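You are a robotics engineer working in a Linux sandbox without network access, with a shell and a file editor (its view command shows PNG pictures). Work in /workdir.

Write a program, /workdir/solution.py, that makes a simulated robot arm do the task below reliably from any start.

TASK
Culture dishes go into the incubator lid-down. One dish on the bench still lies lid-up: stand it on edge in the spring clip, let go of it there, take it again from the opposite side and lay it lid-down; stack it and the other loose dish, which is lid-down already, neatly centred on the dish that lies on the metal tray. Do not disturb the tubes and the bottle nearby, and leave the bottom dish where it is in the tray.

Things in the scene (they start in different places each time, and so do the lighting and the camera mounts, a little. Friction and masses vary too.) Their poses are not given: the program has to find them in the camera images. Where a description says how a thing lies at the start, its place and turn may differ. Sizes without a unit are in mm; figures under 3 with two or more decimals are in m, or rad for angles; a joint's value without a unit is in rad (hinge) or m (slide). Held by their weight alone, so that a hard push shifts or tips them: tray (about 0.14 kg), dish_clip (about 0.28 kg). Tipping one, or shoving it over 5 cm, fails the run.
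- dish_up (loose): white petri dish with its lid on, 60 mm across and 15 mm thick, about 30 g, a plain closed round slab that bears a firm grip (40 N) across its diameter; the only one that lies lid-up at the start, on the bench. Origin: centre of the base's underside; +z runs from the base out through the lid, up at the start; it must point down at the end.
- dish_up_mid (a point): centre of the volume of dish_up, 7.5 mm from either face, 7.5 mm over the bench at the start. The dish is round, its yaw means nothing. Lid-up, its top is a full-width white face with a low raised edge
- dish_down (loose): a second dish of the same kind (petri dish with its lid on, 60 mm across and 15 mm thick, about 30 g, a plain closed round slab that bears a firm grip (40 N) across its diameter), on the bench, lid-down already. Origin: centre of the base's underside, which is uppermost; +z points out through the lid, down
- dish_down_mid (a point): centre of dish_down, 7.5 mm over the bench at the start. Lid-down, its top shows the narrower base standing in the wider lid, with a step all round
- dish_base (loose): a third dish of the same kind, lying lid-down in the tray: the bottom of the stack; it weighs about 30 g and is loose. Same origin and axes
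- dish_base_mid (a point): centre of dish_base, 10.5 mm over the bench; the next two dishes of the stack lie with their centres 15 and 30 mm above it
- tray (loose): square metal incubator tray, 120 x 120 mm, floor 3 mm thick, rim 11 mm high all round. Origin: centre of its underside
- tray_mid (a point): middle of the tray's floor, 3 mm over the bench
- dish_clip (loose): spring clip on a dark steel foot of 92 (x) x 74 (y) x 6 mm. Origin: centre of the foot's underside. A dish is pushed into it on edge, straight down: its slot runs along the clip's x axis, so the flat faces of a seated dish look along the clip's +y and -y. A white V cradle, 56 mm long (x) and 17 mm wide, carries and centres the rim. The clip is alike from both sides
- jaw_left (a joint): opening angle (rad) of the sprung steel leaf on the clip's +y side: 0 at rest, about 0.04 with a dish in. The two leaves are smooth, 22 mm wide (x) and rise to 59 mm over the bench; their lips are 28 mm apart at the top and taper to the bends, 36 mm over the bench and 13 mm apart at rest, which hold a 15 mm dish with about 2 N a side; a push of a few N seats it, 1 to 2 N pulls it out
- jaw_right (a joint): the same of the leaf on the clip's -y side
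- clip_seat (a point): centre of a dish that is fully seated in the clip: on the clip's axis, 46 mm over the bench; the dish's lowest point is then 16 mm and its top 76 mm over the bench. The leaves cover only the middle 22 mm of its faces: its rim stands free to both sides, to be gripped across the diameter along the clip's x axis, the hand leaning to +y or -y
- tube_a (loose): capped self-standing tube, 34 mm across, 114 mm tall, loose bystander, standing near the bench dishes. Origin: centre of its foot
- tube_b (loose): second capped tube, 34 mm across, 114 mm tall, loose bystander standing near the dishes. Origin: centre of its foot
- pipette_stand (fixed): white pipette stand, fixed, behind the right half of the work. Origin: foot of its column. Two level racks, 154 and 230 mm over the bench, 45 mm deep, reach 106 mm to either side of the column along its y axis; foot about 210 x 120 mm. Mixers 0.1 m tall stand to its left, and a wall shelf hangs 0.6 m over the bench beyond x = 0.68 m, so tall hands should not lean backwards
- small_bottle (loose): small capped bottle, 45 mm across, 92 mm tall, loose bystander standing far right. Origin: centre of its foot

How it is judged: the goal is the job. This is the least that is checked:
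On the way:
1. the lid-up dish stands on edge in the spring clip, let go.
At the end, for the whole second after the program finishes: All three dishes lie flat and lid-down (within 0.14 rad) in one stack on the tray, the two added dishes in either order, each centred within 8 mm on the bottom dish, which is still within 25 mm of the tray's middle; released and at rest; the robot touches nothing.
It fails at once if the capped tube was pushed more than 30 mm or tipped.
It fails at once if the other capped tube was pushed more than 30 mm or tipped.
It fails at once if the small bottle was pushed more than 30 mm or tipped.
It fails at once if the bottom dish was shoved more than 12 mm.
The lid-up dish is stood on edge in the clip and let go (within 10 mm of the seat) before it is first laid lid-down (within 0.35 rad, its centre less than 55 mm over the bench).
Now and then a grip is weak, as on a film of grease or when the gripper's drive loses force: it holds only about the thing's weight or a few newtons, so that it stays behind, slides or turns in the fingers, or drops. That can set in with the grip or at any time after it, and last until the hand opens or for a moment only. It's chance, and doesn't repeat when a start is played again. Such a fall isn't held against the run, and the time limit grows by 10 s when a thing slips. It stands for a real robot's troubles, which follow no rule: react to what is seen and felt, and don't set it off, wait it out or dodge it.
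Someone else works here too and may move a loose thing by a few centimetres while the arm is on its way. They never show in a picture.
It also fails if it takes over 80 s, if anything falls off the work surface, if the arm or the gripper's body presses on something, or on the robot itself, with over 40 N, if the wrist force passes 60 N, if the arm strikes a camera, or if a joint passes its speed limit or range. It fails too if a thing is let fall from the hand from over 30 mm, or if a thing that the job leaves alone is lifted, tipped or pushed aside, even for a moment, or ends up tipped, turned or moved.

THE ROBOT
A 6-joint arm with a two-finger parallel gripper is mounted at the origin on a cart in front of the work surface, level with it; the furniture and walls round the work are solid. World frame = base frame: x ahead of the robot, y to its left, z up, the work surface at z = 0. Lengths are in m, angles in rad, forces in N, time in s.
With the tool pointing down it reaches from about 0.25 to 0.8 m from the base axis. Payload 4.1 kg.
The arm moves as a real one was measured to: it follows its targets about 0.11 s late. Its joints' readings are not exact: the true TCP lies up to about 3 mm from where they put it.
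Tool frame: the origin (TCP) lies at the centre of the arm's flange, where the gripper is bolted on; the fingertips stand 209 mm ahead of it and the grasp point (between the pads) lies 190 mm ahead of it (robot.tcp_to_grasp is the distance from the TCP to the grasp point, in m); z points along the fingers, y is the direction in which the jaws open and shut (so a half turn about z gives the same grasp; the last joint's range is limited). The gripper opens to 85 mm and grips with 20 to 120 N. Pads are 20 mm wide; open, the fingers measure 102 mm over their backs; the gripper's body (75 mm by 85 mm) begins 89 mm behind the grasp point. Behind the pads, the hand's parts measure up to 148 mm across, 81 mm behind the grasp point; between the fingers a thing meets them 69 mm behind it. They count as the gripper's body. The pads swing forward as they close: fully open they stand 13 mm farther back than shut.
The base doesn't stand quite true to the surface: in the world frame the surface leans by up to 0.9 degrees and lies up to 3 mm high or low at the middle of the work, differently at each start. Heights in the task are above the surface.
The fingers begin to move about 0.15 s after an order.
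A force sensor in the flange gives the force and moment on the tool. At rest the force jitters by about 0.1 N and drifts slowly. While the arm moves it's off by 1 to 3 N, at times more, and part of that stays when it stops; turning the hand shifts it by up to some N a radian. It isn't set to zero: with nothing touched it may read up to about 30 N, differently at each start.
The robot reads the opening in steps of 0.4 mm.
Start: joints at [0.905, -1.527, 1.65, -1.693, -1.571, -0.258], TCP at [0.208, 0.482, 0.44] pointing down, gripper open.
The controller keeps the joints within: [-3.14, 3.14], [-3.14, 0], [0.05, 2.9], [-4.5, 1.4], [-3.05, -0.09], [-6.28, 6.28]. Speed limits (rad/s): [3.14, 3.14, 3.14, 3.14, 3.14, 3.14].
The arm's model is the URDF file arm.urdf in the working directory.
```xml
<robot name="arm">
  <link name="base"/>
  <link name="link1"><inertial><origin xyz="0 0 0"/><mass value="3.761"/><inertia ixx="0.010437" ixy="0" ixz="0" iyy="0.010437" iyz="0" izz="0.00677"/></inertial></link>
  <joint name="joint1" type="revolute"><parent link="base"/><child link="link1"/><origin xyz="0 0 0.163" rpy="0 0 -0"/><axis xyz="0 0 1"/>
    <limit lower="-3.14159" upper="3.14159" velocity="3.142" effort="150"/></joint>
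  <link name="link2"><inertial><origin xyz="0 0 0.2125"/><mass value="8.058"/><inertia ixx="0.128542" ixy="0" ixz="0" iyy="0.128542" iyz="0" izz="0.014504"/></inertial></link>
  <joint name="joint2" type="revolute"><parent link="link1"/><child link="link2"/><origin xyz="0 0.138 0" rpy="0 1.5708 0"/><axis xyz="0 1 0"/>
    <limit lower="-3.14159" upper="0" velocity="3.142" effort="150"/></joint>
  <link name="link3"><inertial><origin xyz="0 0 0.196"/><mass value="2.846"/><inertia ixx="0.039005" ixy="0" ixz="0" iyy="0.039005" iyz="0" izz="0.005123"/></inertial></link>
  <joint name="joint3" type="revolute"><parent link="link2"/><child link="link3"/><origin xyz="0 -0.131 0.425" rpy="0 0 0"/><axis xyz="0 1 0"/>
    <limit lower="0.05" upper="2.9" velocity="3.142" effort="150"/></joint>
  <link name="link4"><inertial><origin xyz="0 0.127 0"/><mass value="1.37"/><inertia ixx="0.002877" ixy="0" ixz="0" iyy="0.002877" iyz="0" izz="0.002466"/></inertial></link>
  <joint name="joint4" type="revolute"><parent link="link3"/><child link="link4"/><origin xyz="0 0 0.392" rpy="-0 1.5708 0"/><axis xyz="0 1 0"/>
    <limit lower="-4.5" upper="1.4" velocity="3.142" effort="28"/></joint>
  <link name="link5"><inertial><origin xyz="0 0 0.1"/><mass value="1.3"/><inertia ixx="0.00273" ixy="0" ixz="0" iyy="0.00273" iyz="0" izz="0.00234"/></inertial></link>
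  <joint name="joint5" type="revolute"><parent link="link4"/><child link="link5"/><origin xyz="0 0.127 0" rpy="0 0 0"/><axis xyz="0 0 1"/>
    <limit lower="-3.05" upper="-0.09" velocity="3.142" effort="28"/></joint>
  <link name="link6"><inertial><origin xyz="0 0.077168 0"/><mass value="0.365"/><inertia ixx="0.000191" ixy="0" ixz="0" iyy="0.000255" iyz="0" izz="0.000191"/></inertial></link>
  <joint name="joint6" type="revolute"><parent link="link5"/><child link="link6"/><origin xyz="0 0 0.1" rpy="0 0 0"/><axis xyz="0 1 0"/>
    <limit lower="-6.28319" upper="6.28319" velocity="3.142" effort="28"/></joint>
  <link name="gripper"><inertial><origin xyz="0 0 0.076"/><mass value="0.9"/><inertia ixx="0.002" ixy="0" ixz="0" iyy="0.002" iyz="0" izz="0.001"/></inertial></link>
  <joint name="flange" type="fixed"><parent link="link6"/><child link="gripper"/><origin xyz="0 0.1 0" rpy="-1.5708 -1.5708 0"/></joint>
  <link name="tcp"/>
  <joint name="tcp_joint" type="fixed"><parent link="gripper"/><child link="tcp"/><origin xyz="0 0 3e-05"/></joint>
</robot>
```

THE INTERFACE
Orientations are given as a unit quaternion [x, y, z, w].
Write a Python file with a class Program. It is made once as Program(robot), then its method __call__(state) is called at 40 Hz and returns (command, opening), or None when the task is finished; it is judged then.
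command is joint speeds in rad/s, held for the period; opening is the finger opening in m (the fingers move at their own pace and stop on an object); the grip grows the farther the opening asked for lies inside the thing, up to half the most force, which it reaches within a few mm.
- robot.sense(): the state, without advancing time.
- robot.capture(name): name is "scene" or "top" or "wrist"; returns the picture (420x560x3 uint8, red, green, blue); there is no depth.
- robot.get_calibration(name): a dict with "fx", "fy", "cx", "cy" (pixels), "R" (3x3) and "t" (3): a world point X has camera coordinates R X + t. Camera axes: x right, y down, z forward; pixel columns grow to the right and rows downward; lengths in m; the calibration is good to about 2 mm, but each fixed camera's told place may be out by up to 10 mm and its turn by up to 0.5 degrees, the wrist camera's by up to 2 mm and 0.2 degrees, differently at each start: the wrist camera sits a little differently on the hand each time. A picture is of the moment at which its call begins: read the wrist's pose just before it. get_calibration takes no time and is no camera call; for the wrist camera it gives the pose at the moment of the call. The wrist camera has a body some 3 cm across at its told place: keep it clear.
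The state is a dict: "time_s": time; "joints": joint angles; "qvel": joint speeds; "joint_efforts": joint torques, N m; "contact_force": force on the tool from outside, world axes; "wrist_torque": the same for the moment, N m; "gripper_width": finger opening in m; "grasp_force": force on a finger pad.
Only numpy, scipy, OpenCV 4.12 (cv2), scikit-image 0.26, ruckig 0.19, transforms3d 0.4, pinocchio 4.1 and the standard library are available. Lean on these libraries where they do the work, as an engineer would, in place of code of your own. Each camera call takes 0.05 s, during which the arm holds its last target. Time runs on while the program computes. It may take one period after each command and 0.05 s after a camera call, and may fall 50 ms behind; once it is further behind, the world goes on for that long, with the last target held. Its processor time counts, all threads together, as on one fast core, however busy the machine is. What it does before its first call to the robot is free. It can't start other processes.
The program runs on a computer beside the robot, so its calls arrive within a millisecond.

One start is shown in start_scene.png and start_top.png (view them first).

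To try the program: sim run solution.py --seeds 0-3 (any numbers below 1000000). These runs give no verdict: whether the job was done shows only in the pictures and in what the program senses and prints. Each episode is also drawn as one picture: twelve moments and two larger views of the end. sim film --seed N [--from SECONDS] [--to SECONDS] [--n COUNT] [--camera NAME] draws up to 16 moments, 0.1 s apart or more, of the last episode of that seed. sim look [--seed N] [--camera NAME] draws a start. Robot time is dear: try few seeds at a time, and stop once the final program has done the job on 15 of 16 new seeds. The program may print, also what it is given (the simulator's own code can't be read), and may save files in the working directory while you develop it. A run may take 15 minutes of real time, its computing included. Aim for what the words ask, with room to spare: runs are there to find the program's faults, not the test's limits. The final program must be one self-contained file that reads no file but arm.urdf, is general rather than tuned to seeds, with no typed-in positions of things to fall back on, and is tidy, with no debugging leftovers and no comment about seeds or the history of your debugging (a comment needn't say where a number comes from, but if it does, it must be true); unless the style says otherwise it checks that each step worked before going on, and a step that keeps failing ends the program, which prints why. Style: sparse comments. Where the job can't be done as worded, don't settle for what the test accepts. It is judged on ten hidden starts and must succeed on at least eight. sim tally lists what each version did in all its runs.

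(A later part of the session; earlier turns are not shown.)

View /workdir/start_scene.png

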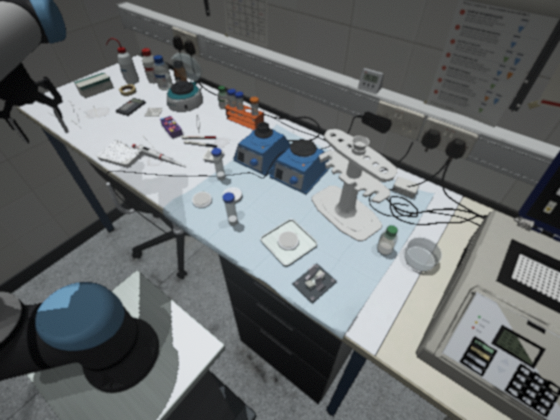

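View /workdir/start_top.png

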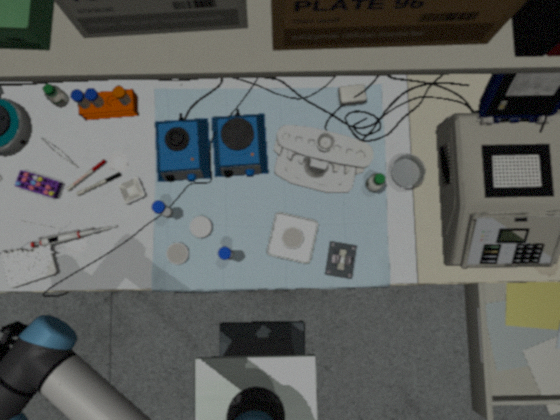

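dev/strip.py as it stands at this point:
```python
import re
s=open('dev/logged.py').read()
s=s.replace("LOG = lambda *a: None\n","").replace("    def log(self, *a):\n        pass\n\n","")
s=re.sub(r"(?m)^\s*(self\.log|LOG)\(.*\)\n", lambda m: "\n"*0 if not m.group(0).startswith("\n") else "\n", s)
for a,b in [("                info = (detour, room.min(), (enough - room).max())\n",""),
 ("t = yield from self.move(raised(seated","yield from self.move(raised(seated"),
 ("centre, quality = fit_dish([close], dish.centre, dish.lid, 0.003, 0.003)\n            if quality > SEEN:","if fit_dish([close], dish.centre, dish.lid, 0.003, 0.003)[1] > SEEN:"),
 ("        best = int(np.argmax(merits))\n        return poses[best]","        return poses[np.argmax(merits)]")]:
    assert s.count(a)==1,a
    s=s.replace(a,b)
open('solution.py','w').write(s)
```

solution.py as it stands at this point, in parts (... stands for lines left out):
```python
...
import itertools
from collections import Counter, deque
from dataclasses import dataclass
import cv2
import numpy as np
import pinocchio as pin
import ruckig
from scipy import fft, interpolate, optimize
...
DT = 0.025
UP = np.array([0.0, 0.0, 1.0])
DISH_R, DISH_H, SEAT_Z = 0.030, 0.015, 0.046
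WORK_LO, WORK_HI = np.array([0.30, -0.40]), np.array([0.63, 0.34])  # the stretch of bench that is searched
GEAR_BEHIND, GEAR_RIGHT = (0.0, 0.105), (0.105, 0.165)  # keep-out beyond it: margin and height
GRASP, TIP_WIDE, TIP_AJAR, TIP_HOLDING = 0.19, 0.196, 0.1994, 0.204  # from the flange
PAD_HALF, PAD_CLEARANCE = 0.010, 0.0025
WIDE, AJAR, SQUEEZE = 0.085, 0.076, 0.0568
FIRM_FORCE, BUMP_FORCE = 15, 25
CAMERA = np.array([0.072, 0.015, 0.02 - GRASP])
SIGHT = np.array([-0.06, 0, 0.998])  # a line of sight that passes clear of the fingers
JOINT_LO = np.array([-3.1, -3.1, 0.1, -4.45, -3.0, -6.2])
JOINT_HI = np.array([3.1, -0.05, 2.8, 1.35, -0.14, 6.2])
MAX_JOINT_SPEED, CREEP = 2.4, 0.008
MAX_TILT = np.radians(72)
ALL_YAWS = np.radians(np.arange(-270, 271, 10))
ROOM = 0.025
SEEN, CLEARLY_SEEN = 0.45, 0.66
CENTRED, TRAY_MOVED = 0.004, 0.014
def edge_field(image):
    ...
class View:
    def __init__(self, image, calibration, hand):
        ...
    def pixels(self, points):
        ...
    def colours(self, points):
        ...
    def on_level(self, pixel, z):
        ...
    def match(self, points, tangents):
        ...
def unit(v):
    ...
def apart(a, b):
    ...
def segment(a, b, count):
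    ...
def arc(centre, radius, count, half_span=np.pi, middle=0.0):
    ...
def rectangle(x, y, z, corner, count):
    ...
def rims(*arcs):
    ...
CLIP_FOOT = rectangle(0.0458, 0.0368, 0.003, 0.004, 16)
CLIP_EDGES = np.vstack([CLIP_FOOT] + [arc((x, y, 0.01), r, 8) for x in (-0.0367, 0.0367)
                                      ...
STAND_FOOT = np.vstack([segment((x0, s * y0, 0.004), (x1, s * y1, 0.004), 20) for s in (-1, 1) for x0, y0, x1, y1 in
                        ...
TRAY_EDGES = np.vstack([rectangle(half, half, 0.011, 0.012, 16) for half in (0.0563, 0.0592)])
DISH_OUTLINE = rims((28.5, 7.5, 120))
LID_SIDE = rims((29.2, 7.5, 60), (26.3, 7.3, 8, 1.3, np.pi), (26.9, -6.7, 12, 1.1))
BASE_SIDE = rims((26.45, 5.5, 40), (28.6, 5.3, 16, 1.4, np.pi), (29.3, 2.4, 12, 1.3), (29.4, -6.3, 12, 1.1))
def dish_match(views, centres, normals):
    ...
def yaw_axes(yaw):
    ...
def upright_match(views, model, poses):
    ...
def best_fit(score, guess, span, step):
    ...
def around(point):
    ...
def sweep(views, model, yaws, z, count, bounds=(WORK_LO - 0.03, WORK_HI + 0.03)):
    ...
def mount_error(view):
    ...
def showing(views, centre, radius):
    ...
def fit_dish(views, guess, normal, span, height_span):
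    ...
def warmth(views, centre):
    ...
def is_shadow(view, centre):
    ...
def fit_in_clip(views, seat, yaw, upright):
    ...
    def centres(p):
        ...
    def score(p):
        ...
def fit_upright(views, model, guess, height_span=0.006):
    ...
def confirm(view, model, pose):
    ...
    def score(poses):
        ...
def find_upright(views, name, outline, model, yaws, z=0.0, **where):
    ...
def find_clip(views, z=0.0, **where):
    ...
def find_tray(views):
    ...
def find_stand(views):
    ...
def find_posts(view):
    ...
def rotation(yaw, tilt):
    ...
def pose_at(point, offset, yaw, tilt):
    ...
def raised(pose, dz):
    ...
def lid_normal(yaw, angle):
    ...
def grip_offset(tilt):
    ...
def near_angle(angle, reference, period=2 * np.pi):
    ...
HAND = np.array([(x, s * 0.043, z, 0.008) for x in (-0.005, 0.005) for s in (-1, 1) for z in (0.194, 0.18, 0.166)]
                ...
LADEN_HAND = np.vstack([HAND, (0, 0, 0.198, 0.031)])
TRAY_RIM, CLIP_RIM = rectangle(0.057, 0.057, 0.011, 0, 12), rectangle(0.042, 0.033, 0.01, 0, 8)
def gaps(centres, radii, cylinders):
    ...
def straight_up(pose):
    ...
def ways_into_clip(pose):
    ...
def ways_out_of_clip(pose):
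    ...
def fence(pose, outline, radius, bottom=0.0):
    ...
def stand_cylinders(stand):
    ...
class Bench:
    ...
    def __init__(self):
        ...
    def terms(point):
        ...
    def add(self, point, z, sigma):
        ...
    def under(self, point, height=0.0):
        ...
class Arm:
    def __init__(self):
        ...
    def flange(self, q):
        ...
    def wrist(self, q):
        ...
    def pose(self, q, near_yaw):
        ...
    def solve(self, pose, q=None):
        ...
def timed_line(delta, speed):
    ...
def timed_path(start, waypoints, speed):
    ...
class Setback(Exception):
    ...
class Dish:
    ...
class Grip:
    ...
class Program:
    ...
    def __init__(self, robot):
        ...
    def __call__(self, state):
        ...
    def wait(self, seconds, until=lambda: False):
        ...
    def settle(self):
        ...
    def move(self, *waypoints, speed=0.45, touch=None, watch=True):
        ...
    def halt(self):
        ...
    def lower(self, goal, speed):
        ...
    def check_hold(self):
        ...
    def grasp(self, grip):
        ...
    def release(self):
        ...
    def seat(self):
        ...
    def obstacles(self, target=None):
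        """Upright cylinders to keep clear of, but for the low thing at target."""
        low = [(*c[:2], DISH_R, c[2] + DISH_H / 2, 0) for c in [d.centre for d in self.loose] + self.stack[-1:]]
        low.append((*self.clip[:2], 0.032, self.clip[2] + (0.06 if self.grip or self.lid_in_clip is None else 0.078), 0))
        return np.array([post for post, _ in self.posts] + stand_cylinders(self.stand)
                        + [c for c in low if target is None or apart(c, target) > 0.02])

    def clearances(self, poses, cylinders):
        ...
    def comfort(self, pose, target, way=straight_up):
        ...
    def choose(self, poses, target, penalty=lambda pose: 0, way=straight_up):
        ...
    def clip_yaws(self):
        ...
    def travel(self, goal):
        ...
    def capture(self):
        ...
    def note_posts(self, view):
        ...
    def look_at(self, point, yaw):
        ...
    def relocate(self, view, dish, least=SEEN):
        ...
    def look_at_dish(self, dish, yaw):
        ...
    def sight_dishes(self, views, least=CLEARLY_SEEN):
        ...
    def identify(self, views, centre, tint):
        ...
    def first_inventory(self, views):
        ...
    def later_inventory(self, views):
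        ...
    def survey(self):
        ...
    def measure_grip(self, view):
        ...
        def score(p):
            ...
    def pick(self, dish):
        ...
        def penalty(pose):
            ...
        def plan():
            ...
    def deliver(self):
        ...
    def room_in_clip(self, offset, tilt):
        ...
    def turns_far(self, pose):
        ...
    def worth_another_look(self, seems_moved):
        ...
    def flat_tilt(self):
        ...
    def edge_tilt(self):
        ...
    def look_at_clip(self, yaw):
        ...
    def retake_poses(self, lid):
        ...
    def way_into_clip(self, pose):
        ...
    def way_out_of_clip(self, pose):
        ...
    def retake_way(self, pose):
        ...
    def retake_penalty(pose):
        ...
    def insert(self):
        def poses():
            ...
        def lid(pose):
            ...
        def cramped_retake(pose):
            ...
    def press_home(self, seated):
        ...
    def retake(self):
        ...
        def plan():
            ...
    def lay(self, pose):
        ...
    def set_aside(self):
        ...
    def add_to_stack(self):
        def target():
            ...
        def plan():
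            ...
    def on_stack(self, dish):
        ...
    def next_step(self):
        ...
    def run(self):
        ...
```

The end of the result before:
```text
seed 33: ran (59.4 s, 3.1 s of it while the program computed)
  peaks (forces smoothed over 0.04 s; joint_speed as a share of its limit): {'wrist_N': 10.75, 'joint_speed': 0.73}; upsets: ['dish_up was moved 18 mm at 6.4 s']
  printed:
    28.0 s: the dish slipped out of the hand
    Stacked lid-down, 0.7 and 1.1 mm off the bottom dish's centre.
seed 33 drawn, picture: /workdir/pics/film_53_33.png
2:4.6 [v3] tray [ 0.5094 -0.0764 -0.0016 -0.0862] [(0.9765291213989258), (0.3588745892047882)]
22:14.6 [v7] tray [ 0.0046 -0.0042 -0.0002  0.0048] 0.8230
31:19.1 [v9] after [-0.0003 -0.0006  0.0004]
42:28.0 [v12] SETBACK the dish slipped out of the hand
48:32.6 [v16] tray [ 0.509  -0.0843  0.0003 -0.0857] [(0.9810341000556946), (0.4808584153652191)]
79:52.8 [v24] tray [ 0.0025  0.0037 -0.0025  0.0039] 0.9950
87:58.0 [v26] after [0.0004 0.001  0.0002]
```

```bash
cd /workdir && cat > dev/e13.py <<'EOF'
exec(open('dev/ed.py').read())
rep("""        low.append((*self.clip[:2], 0.032, self.clip[2] + (0.06 if self.grip or self.lid_in_clip is None else 0.078), 0))
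""","""        clip_top = 0.06 if self.grip or self.lid_in_clip is None else 0.078
        low.append((*self.clip[:2], 0.032, self.clip[2] + clip_top, 0))
""")
save()
EOF
python dev/e13.py && python dev/strip.py && grep -n -i -E "\blog\b|seed" solution.py; sim run solution.py --seeds 200-203
```

```text
seed 200: ran (45.41 s, 2.28 s of it while the program computed)
  peaks (forces smoothed over 0.04 s; joint_speed as a share of its limit): {'wrist_N': 9.89, 'joint_speed': 0.75}
  printed:
    Stacked lid-down, 1.3 and 1.5 mm off the bottom dish's centre.
seed 201: ran (46.79 s, 2.34 s of it while the program computed)
  peaks (forces smoothed over 0.04 s; joint_speed as a share of its limit): {'wrist_N': 14.17, 'joint_speed': 0.58}
  printed:
    Stacked lid-down, 0.4 and 1.3 mm off the bottom dish's centre.
seed 202: ran (45.87 s, 2.12 s of it while the program computed)
  peaks (forces smoothed over 0.04 s; joint_speed as a share of its limit): {'wrist_N': 10.39, 'joint_speed': 0.61}
  printed:
    Stacked lid-down, 0.6 and 2.5 mm off the bottom dish's centre.
seed 203: ran (47.03 s, 2.18 s of it while the program computed)
  peaks (forces smoothed over 0.04 s; joint_speed as a share of its limit): {'wrist_N': 17.34, 'joint_speed': 0.76}; upsets: ['dish_up was moved 23 mm at 7.4 s']
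  printed:
    Stacked lid-down, 0.6 and 0.9 mm off the bottom dish's centre.
seed 200 drawn, picture: /workdir/pics/film_57_200.png
seed 201 drawn, picture: /workdir/pics/film_57_201.png
seed 202 drawn, picture: /workdir/pics/film_57_202.png
seed 203 drawn, picture: /workdir/pics/film_57_203.png
4 run
```

View /workdir/pics/film_57_200.png

View /workdir/pics/film_57_203.png

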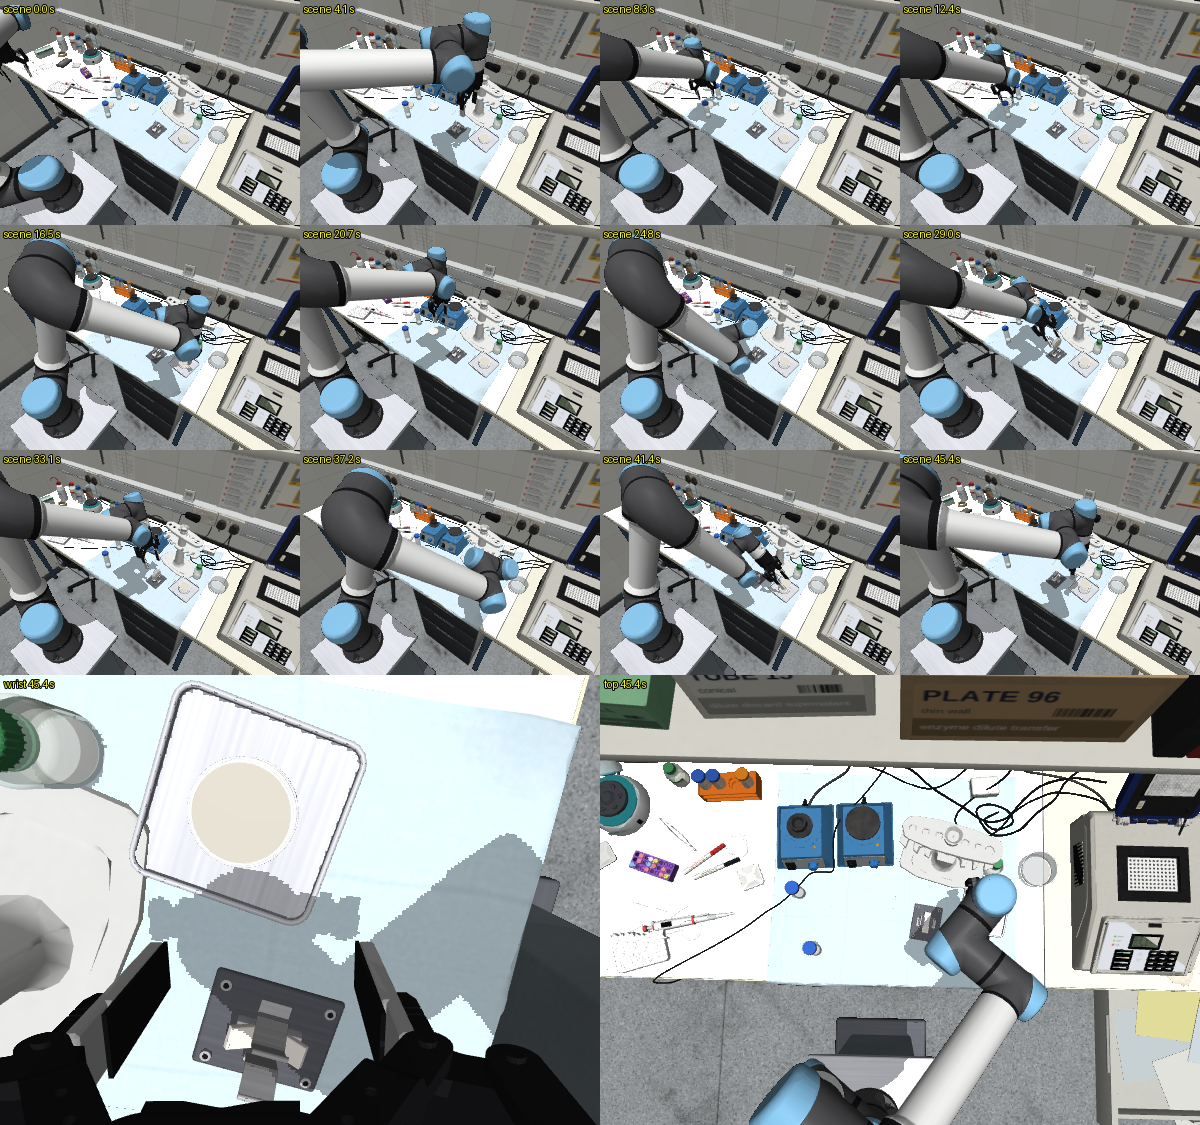

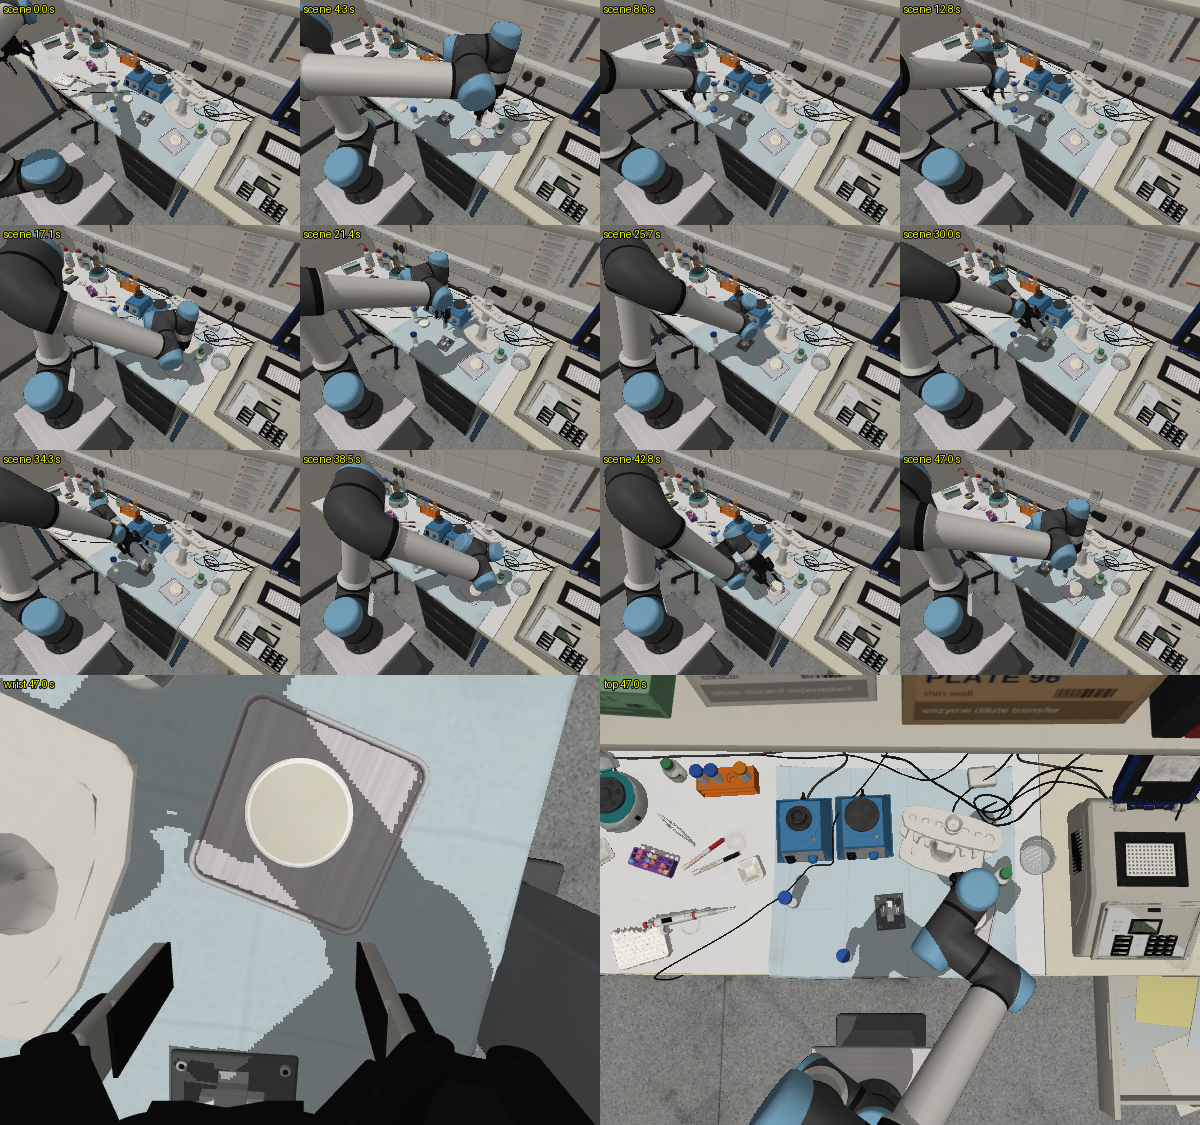

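```bash
cd /workdir && sim run solution.py --seeds 204-207
```

```text
seed 204: ran (45.95 s, 2.25 s of it while the program computed)
  peaks (forces smoothed over 0.04 s; joint_speed as a share of its limit): {'wrist_N': 13.67, 'joint_speed': 0.75}
  printed:
    Stacked lid-down, 0.8 and 1.1 mm off the bottom dish's centre.
seed 205: ran (49.36 s, 2.86 s of it while the program computed)
  peaks (forces smoothed over 0.04 s; joint_speed as a share of its limit): {'wrist_N': 15.45, 'joint_speed': 0.5}; upsets: ['dish_up was moved 21 mm at 7.1 s']
  printed:
    Stacked lid-down, 0.7 and 1.6 mm off the bottom dish's centre.
seed 206: ran (51.15 s, 2.25 s of it while the program computed)
  peaks (forces smoothed over 0.04 s; joint_speed as a share of its limit): {'wrist_N': 8.84, 'joint_speed': 0.75}; upsets: ['dish_up was moved 22 mm at 6.8 s']
  printed:
    Stacked lid-down, 0.8 and 1.0 mm off the bottom dish's centre.
seed 207: ran (47.22 s, 2.32 s of it while the program computed)
  peaks (forces smoothed over 0.04 s; joint_speed as a share of its limit): {'wrist_N': 11.19, 'joint_speed': 0.57}; upsets: ['dish_up was moved 16 mm at 2.0 s']
  printed:
    Stacked lid-down, 0.7 and 1.3 mm off the bottom dish's centre.
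seed 204 drawn, picture: /workdir/pics/film_61_204.png
seed 205 drawn, picture: /workdir/pics/film_61_205.png
seed 206 drawn, picture: /workdir/pics/film_61_206.png
seed 207 drawn, picture: /workdir/pics/film_61_207.png
4 run
```

```bash
cd /workdir && sim run solution.py --seeds 208-211
```

```text
seed 208: ran (46.0 s, 2.4 s of it while the program computed)
  peaks (forces smoothed over 0.04 s; joint_speed as a share of its limit): {'wrist_N': 11.47, 'joint_speed': 0.6}
  printed:
    Stacked lid-down, 0.5 and 1.6 mm off the bottom dish's centre.
seed 209: ran (46.13 s, 2.51 s of it while the program computed)
  peaks (forces smoothed over 0.04 s; joint_speed as a share of its limit): {'wrist_N': 10.6, 'joint_speed': 0.65}
  printed:
    Stacked lid-down, 1.0 and 1.8 mm off the bottom dish's centre.
seed 210: ran (45.2 s, 2.6 s of it while the program computed)
  peaks (forces smoothed over 0.04 s; joint_speed as a share of its limit): {'wrist_N': 14.49, 'joint_speed': 0.57}; upsets: ['dish_up was moved 23 mm at 7.0 s']
  printed:
    Stacked lid-down, 0.8 and 1.6 mm off the bottom dish's centre.
seed 211: ran (46.67 s, 2.74 s of it while the program computed)
  peaks (forces smoothed over 0.04 s; joint_speed as a share of its limit): {'wrist_N': 8.77, 'joint_speed': 0.58}; upsets: ['dish_up was moved 22 mm at 7.2 s']
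  printed:
    Stacked lid-down, 0.8 and 1.7 mm off the bottom dish's centre.
seed 208 drawn, picture: /workdir/pics/film_65_208.png
seed 209 drawn, picture: /workdir/pics/film_65_209.png
seed 210 drawn, picture: /workdir/pics/film_65_210.png
seed 211 drawn, picture: /workdir/pics/film_65_211.png
4 run
```

```bash
cd /workdir && sim run solution.py --seeds 212-215
```

```text
seed 212: ran (47.55 s, 2.75 s of it while the program computed)
  peaks (forces smoothed over 0.04 s; joint_speed as a share of its limit): {'wrist_N': 11.69, 'joint_speed': 0.75}
  printed:
    Stacked lid-down, 0.7 and 0.8 mm off the bottom dish's centre.
seed 213: ran (46.46 s, 2.13 s of it while the program computed)
  peaks (forces smoothed over 0.04 s; joint_speed as a share of its limit): {'wrist_N': 9.08, 'joint_speed': 0.74}
  printed:
    Stacked lid-down, 0.6 and 0.8 mm off the bottom dish's centre.
seed 214: ran (45.74 s, 1.99 s of it while the program computed)
  peaks (forces smoothed over 0.04 s; joint_speed as a share of its limit): {'wrist_N': 12.16, 'joint_speed': 0.75}; upsets: ['dish_up was moved 24 mm at 2.0 s']
  printed:
    Stacked lid-down, 0.6 and 1.1 mm off the bottom dish's centre.
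seed 215: ran (47.35 s, 2.6 s of it while the program computed)
  peaks (forces smoothed over 0.04 s; joint_speed as a share of its limit): {'wrist_N': 8.3, 'joint_speed': 0.75}; upsets: ['dish_up was moved 25 mm at 2.0 s']
  printed:
    Stacked lid-down, 0.5 and 2.8 mm off the bottom dish's centre.
seed 212 drawn, picture: /workdir/pics/film_69_212.png
seed 213 drawn, picture: /workdir/pics/film_69_213.png
seed 214 drawn, picture: /workdir/pics/film_69_214.png
seed 215 drawn, picture: /workdir/pics/film_69_215.png
4 run
```

```bash
cd /workdir && python - <<'EOF'
import cv2,glob,numpy as np
W=[];T=[]
for s in range(200,216):
    im=cv2.imread(glob.glob(f'pics/film_*_{s}.png')[0])
    for L,c in ((W,im[675:,:600]),(T,im[675:,600:][60:340,100:473])):
        t=cv2.resize(c,(400,300),interpolation=cv2.INTER_AREA); cv2.putText(t,str(s),(330,25),0,0.8,(0,0,255),2); L.append(t)
for n,L in (('w',W),('t',T)):
    cv2.imwrite(f'dev/end_{n}.png',np.vstack([np.hstack(L[i:i+4]) for i in range(0,16,4)]))
EOF
sim tally | tail -15; sim film --seed 215 --from 29 --to 44 --n 16 --camera wrist
```

View /workdir/dev/end_w.png

View /workdir/dev/end_t.png

```text
versions 1-22: 42 runs
version 23, dev/dev.py: 1 runs, on seeds 27; peak wrist force 14 N, highest fall 61 mm, largest shift of a thing to be left alone 0 mm
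version 24, dev/dev.py: 1 runs, on seeds 28; peak wrist force 12 N, highest fall 1 mm, largest shift of a thing to be left alone 0 mm
version 25, dev/dev.py: 1 runs, on seeds 29; peak wrist force 11 N, highest fall 0 mm, largest shift of a thing to be left alone 0 mm
version 26, dev/dev.py: 1 runs, on seeds 30; peak wrist force 14 N, highest fall 14 mm, largest shift of a thing to be left alone 0 mm
version 27, dev/dev.py: 1 runs, on seeds 31; peak wrist force 14 N, highest fall 739 mm, largest shift of a thing to be left alone 0 mm
version 28, dev/dev.py: 1 runs, on seeds 29; peak wrist force 10 N, highest fall 0 mm, largest shift of a thing to be left alone 0 mm
version 29, dev/dev.py: 1 runs, on seeds 31; peak wrist force 14 N, highest fall 6 mm, largest shift of a thing to be left alone 0 mm
version 30, dev/dev.py: 1 runs, on seeds 22; peak wrist force 9 N, highest fall 70 mm, largest shift of a thing to be left alone 0 mm
version 31, dev/dev.py: 1 runs, on seeds 32; peak wrist force 14 N, highest fall 0 mm, largest shift of a thing to be left alone 1 mm
version 32, dev/dev.py: 1 runs, on seeds 33; peak wrist force 14 N, highest fall 26 mm, largest shift of a thing to be left alone 1 mm
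version 33, dev/dev.py: 1 runs, on seeds 33; peak wrist force 11 N, highest fall 31 mm, largest shift of a thing to be left alone 0 mm
version 34, solution.py as it stands: 16 runs, on seeds 200-215; peak wrist force 17 N, highest fall 0 mm, largest shift of a thing to be left alone 1 mm
picture: /workdir/pics/part_4_215.png
```

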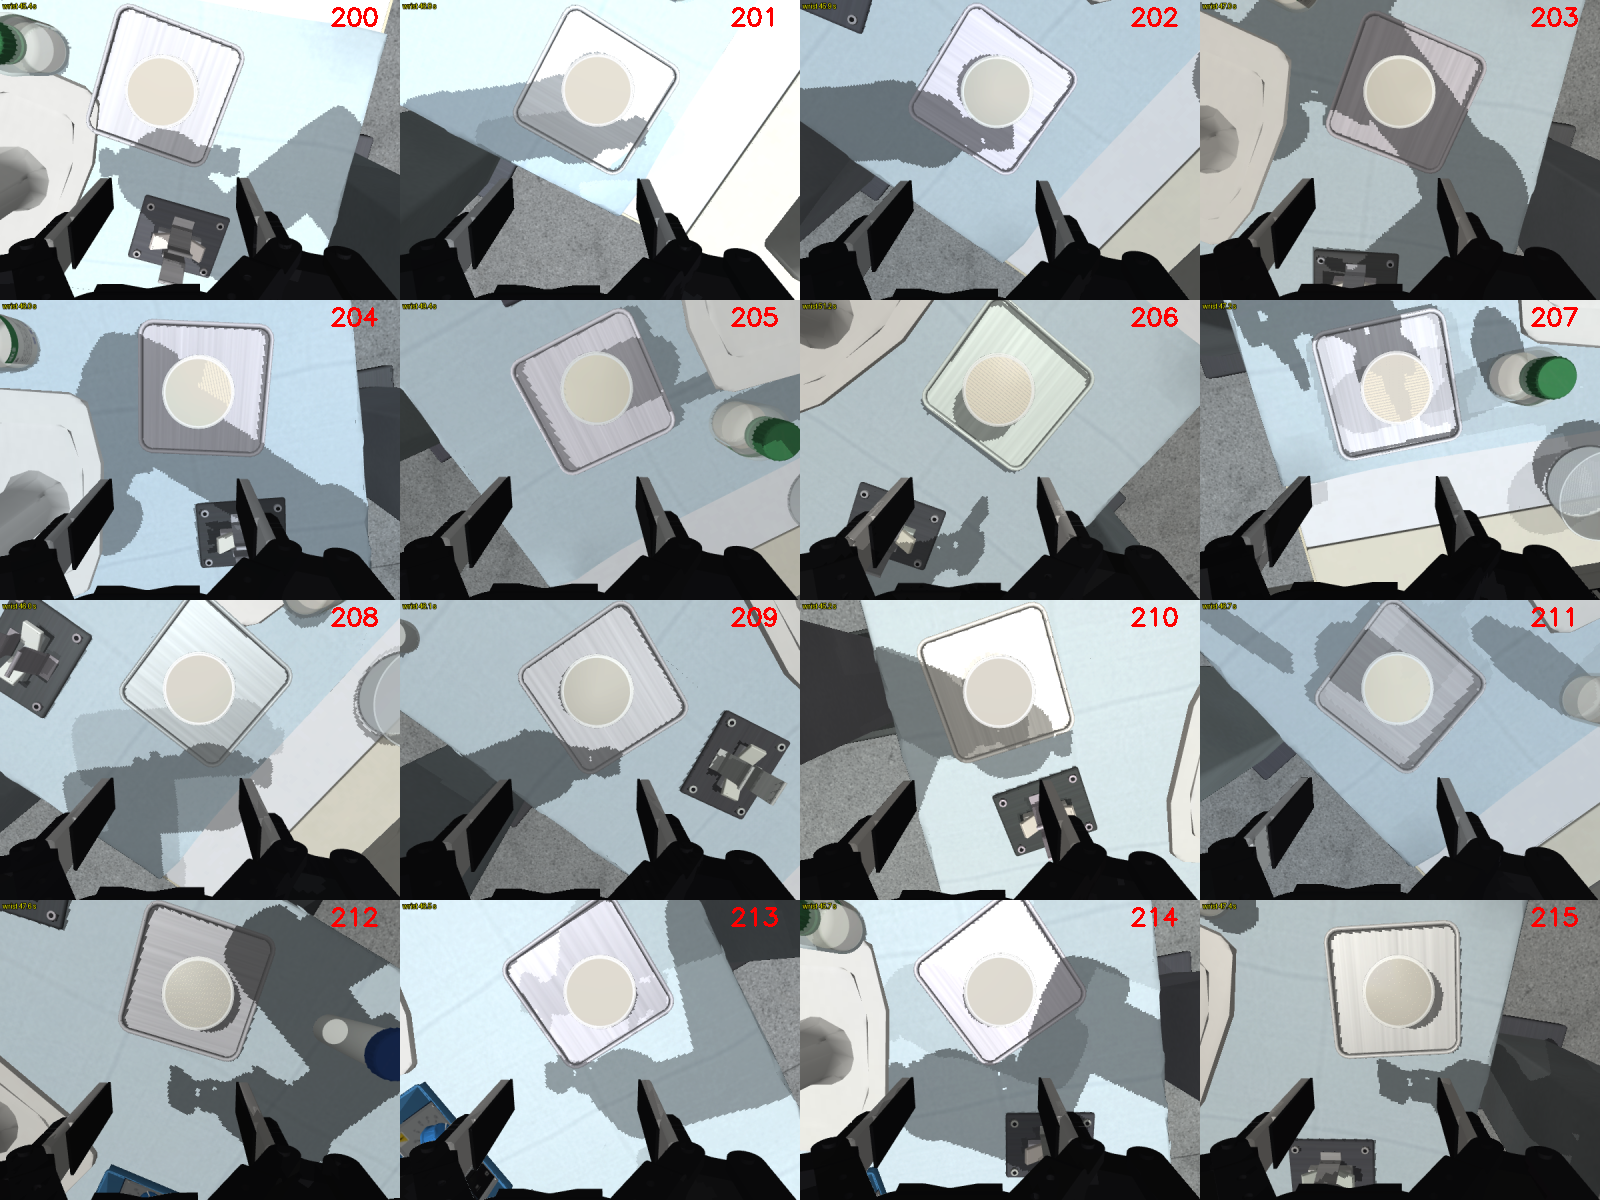

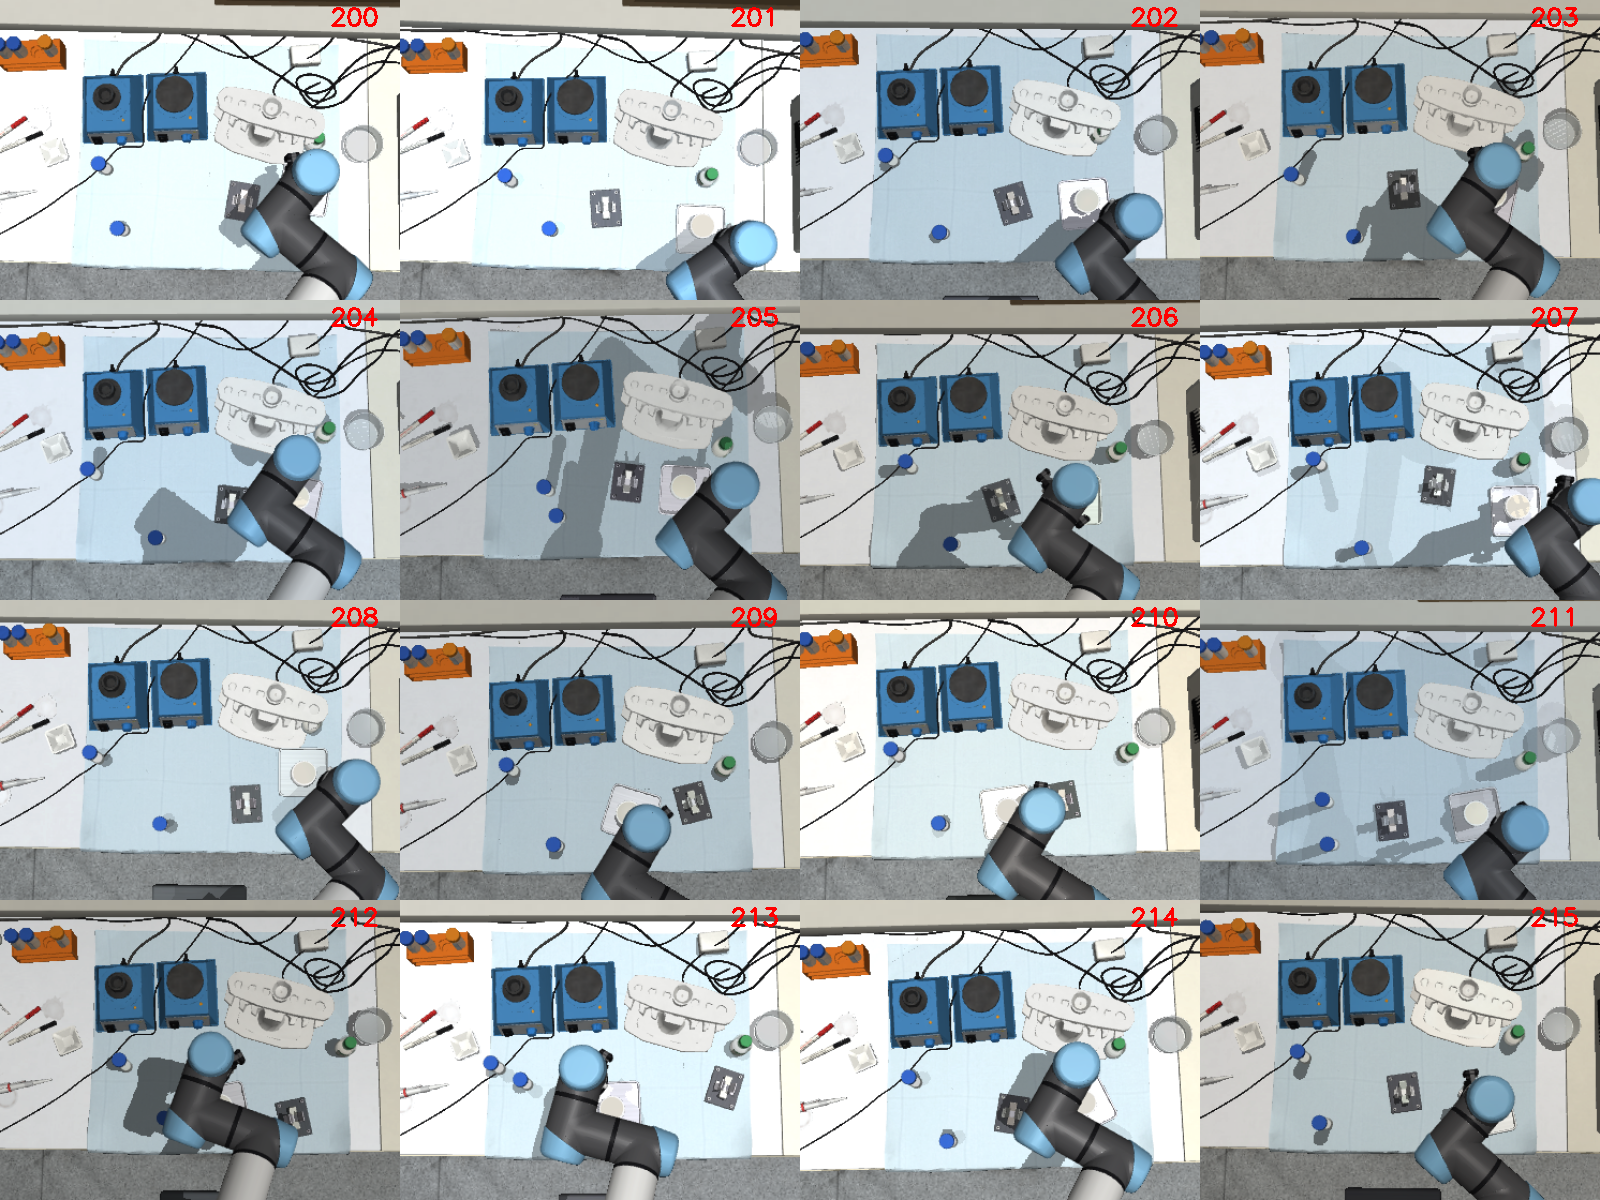

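View /workdir/pics/part_4_215.png

```bash
cd /workdir && grep -n "#" solution.py; grep -n -E "open\(|pickle|print" solution.py; wc -l solution.py; sim tally | head -5
```

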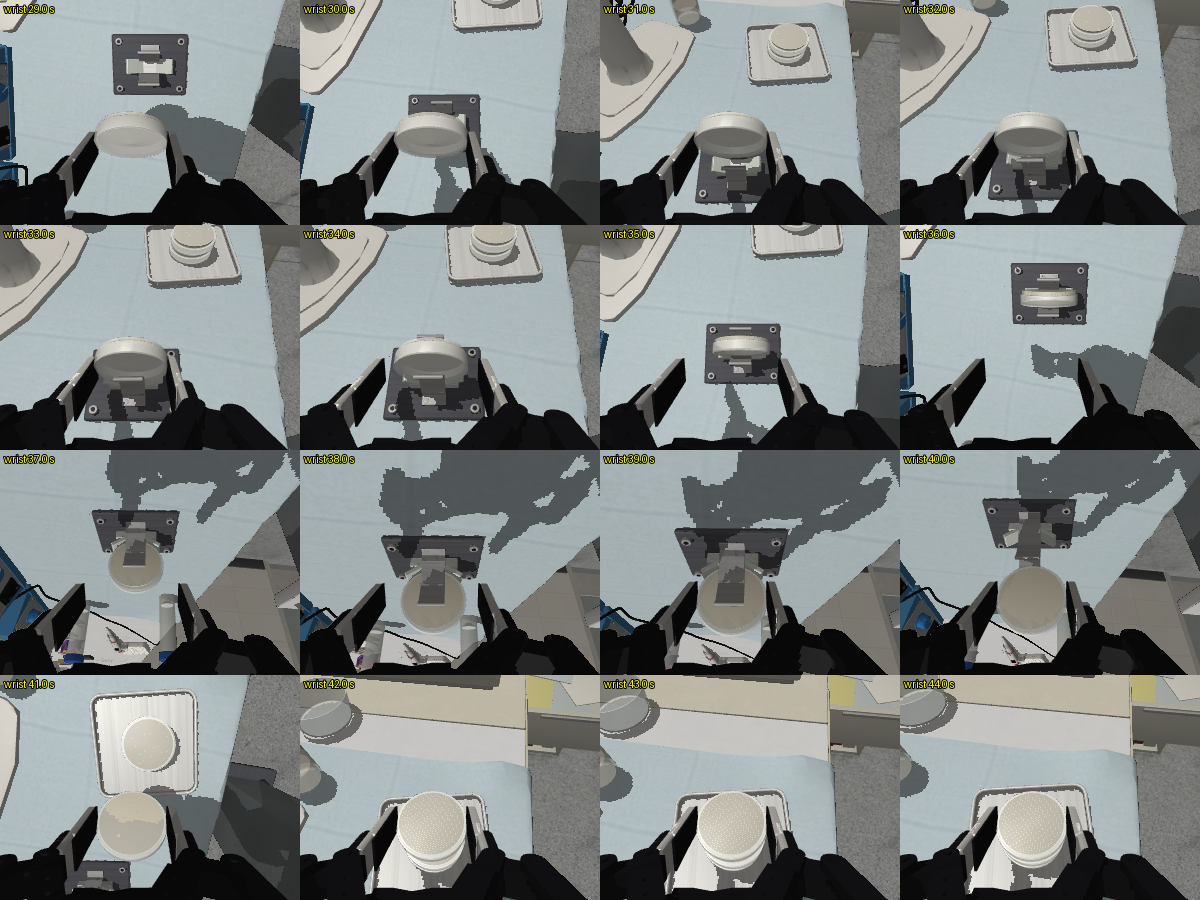

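```text
17:WORK_LO, WORK_HI = np.array([0.30, -0.40]), np.array([0.63, 0.34])  # the stretch of bench that is searched
18:GEAR_BEHIND, GEAR_RIGHT = (0.0, 0.105), (0.105, 0.165)  # keep-out beyond it: margin and height
20:GRASP, TIP_WIDE, TIP_AJAR, TIP_HOLDING = 0.19, 0.196, 0.1994, 0.204  # from the flange
25:SIGHT = np.array([-0.06, 0, 0.998])  # a line of sight that passes clear of the fingers
37:# ---- Vision: edge models are matched against wrist pictures ----
106:# Edge models are rows of (point, tangent). In a dish's, z is out of the face seen and x towards the camera.
288:# ---- Geometry: a hand pose is (x, y, z, yaw, tilt) of the grasp point ----
289:# The jaws' axis stays level; positive tilt lowers the camera's side of the hand.
322:# Spheres (x, y, z, radius) in the tool frame round the fingers, body, wrist and camera, and round a held dish.
449:# ---- The job ----
463:    offset: np.ndarray  # dish centre from the grasp point, in tool axes
464:    lid_up_tilt: float  # the hand's tilt at which the lid faces up
480:        self.lid_in_clip = None  # lid direction of the dish that may stand in the clip
493:    # Moving
568:    # Planning
640:    # Looking
738:            # A fallen dish may lean on something and match poorly.
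785:    # Steps
823:            # Feel for the bench with the open fingertips, which swing forward as they close.
1055:                print(f"{self.state['time_s']:.1f} s: {reason}")
1057:                    print(f"Giving up: {reason}, again and again.")
1063:                print(f"Stacked lid-down, {offsets} mm off the bottom dish's centre.")
1065:        print("Giving up: the steps do not lead to a centred stack.")
1065 solution.py
versions 1-22: 42 runs
version 23, dev/dev.py: 1 runs, on seeds 27; peak wrist force 14 N, highest fall 61 mm, largest shift of a thing to be left alone 0 mm
version 24, dev/dev.py: 1 runs, on seeds 28; peak wrist force 12 N, highest fall 1 mm, largest shift of a thing to be left alone 0 mm
version 25, dev/dev.py: 1 runs, on seeds 29; peak wrist force 11 N, highest fall 0 mm, largest shift of a thing to be left alone 0 mm
version 26, dev/dev.py: 1 runs, on seeds 30; peak wrist force 14 N, highest fall 14 mm, largest shift of a thing to be left alone 0 mm
```

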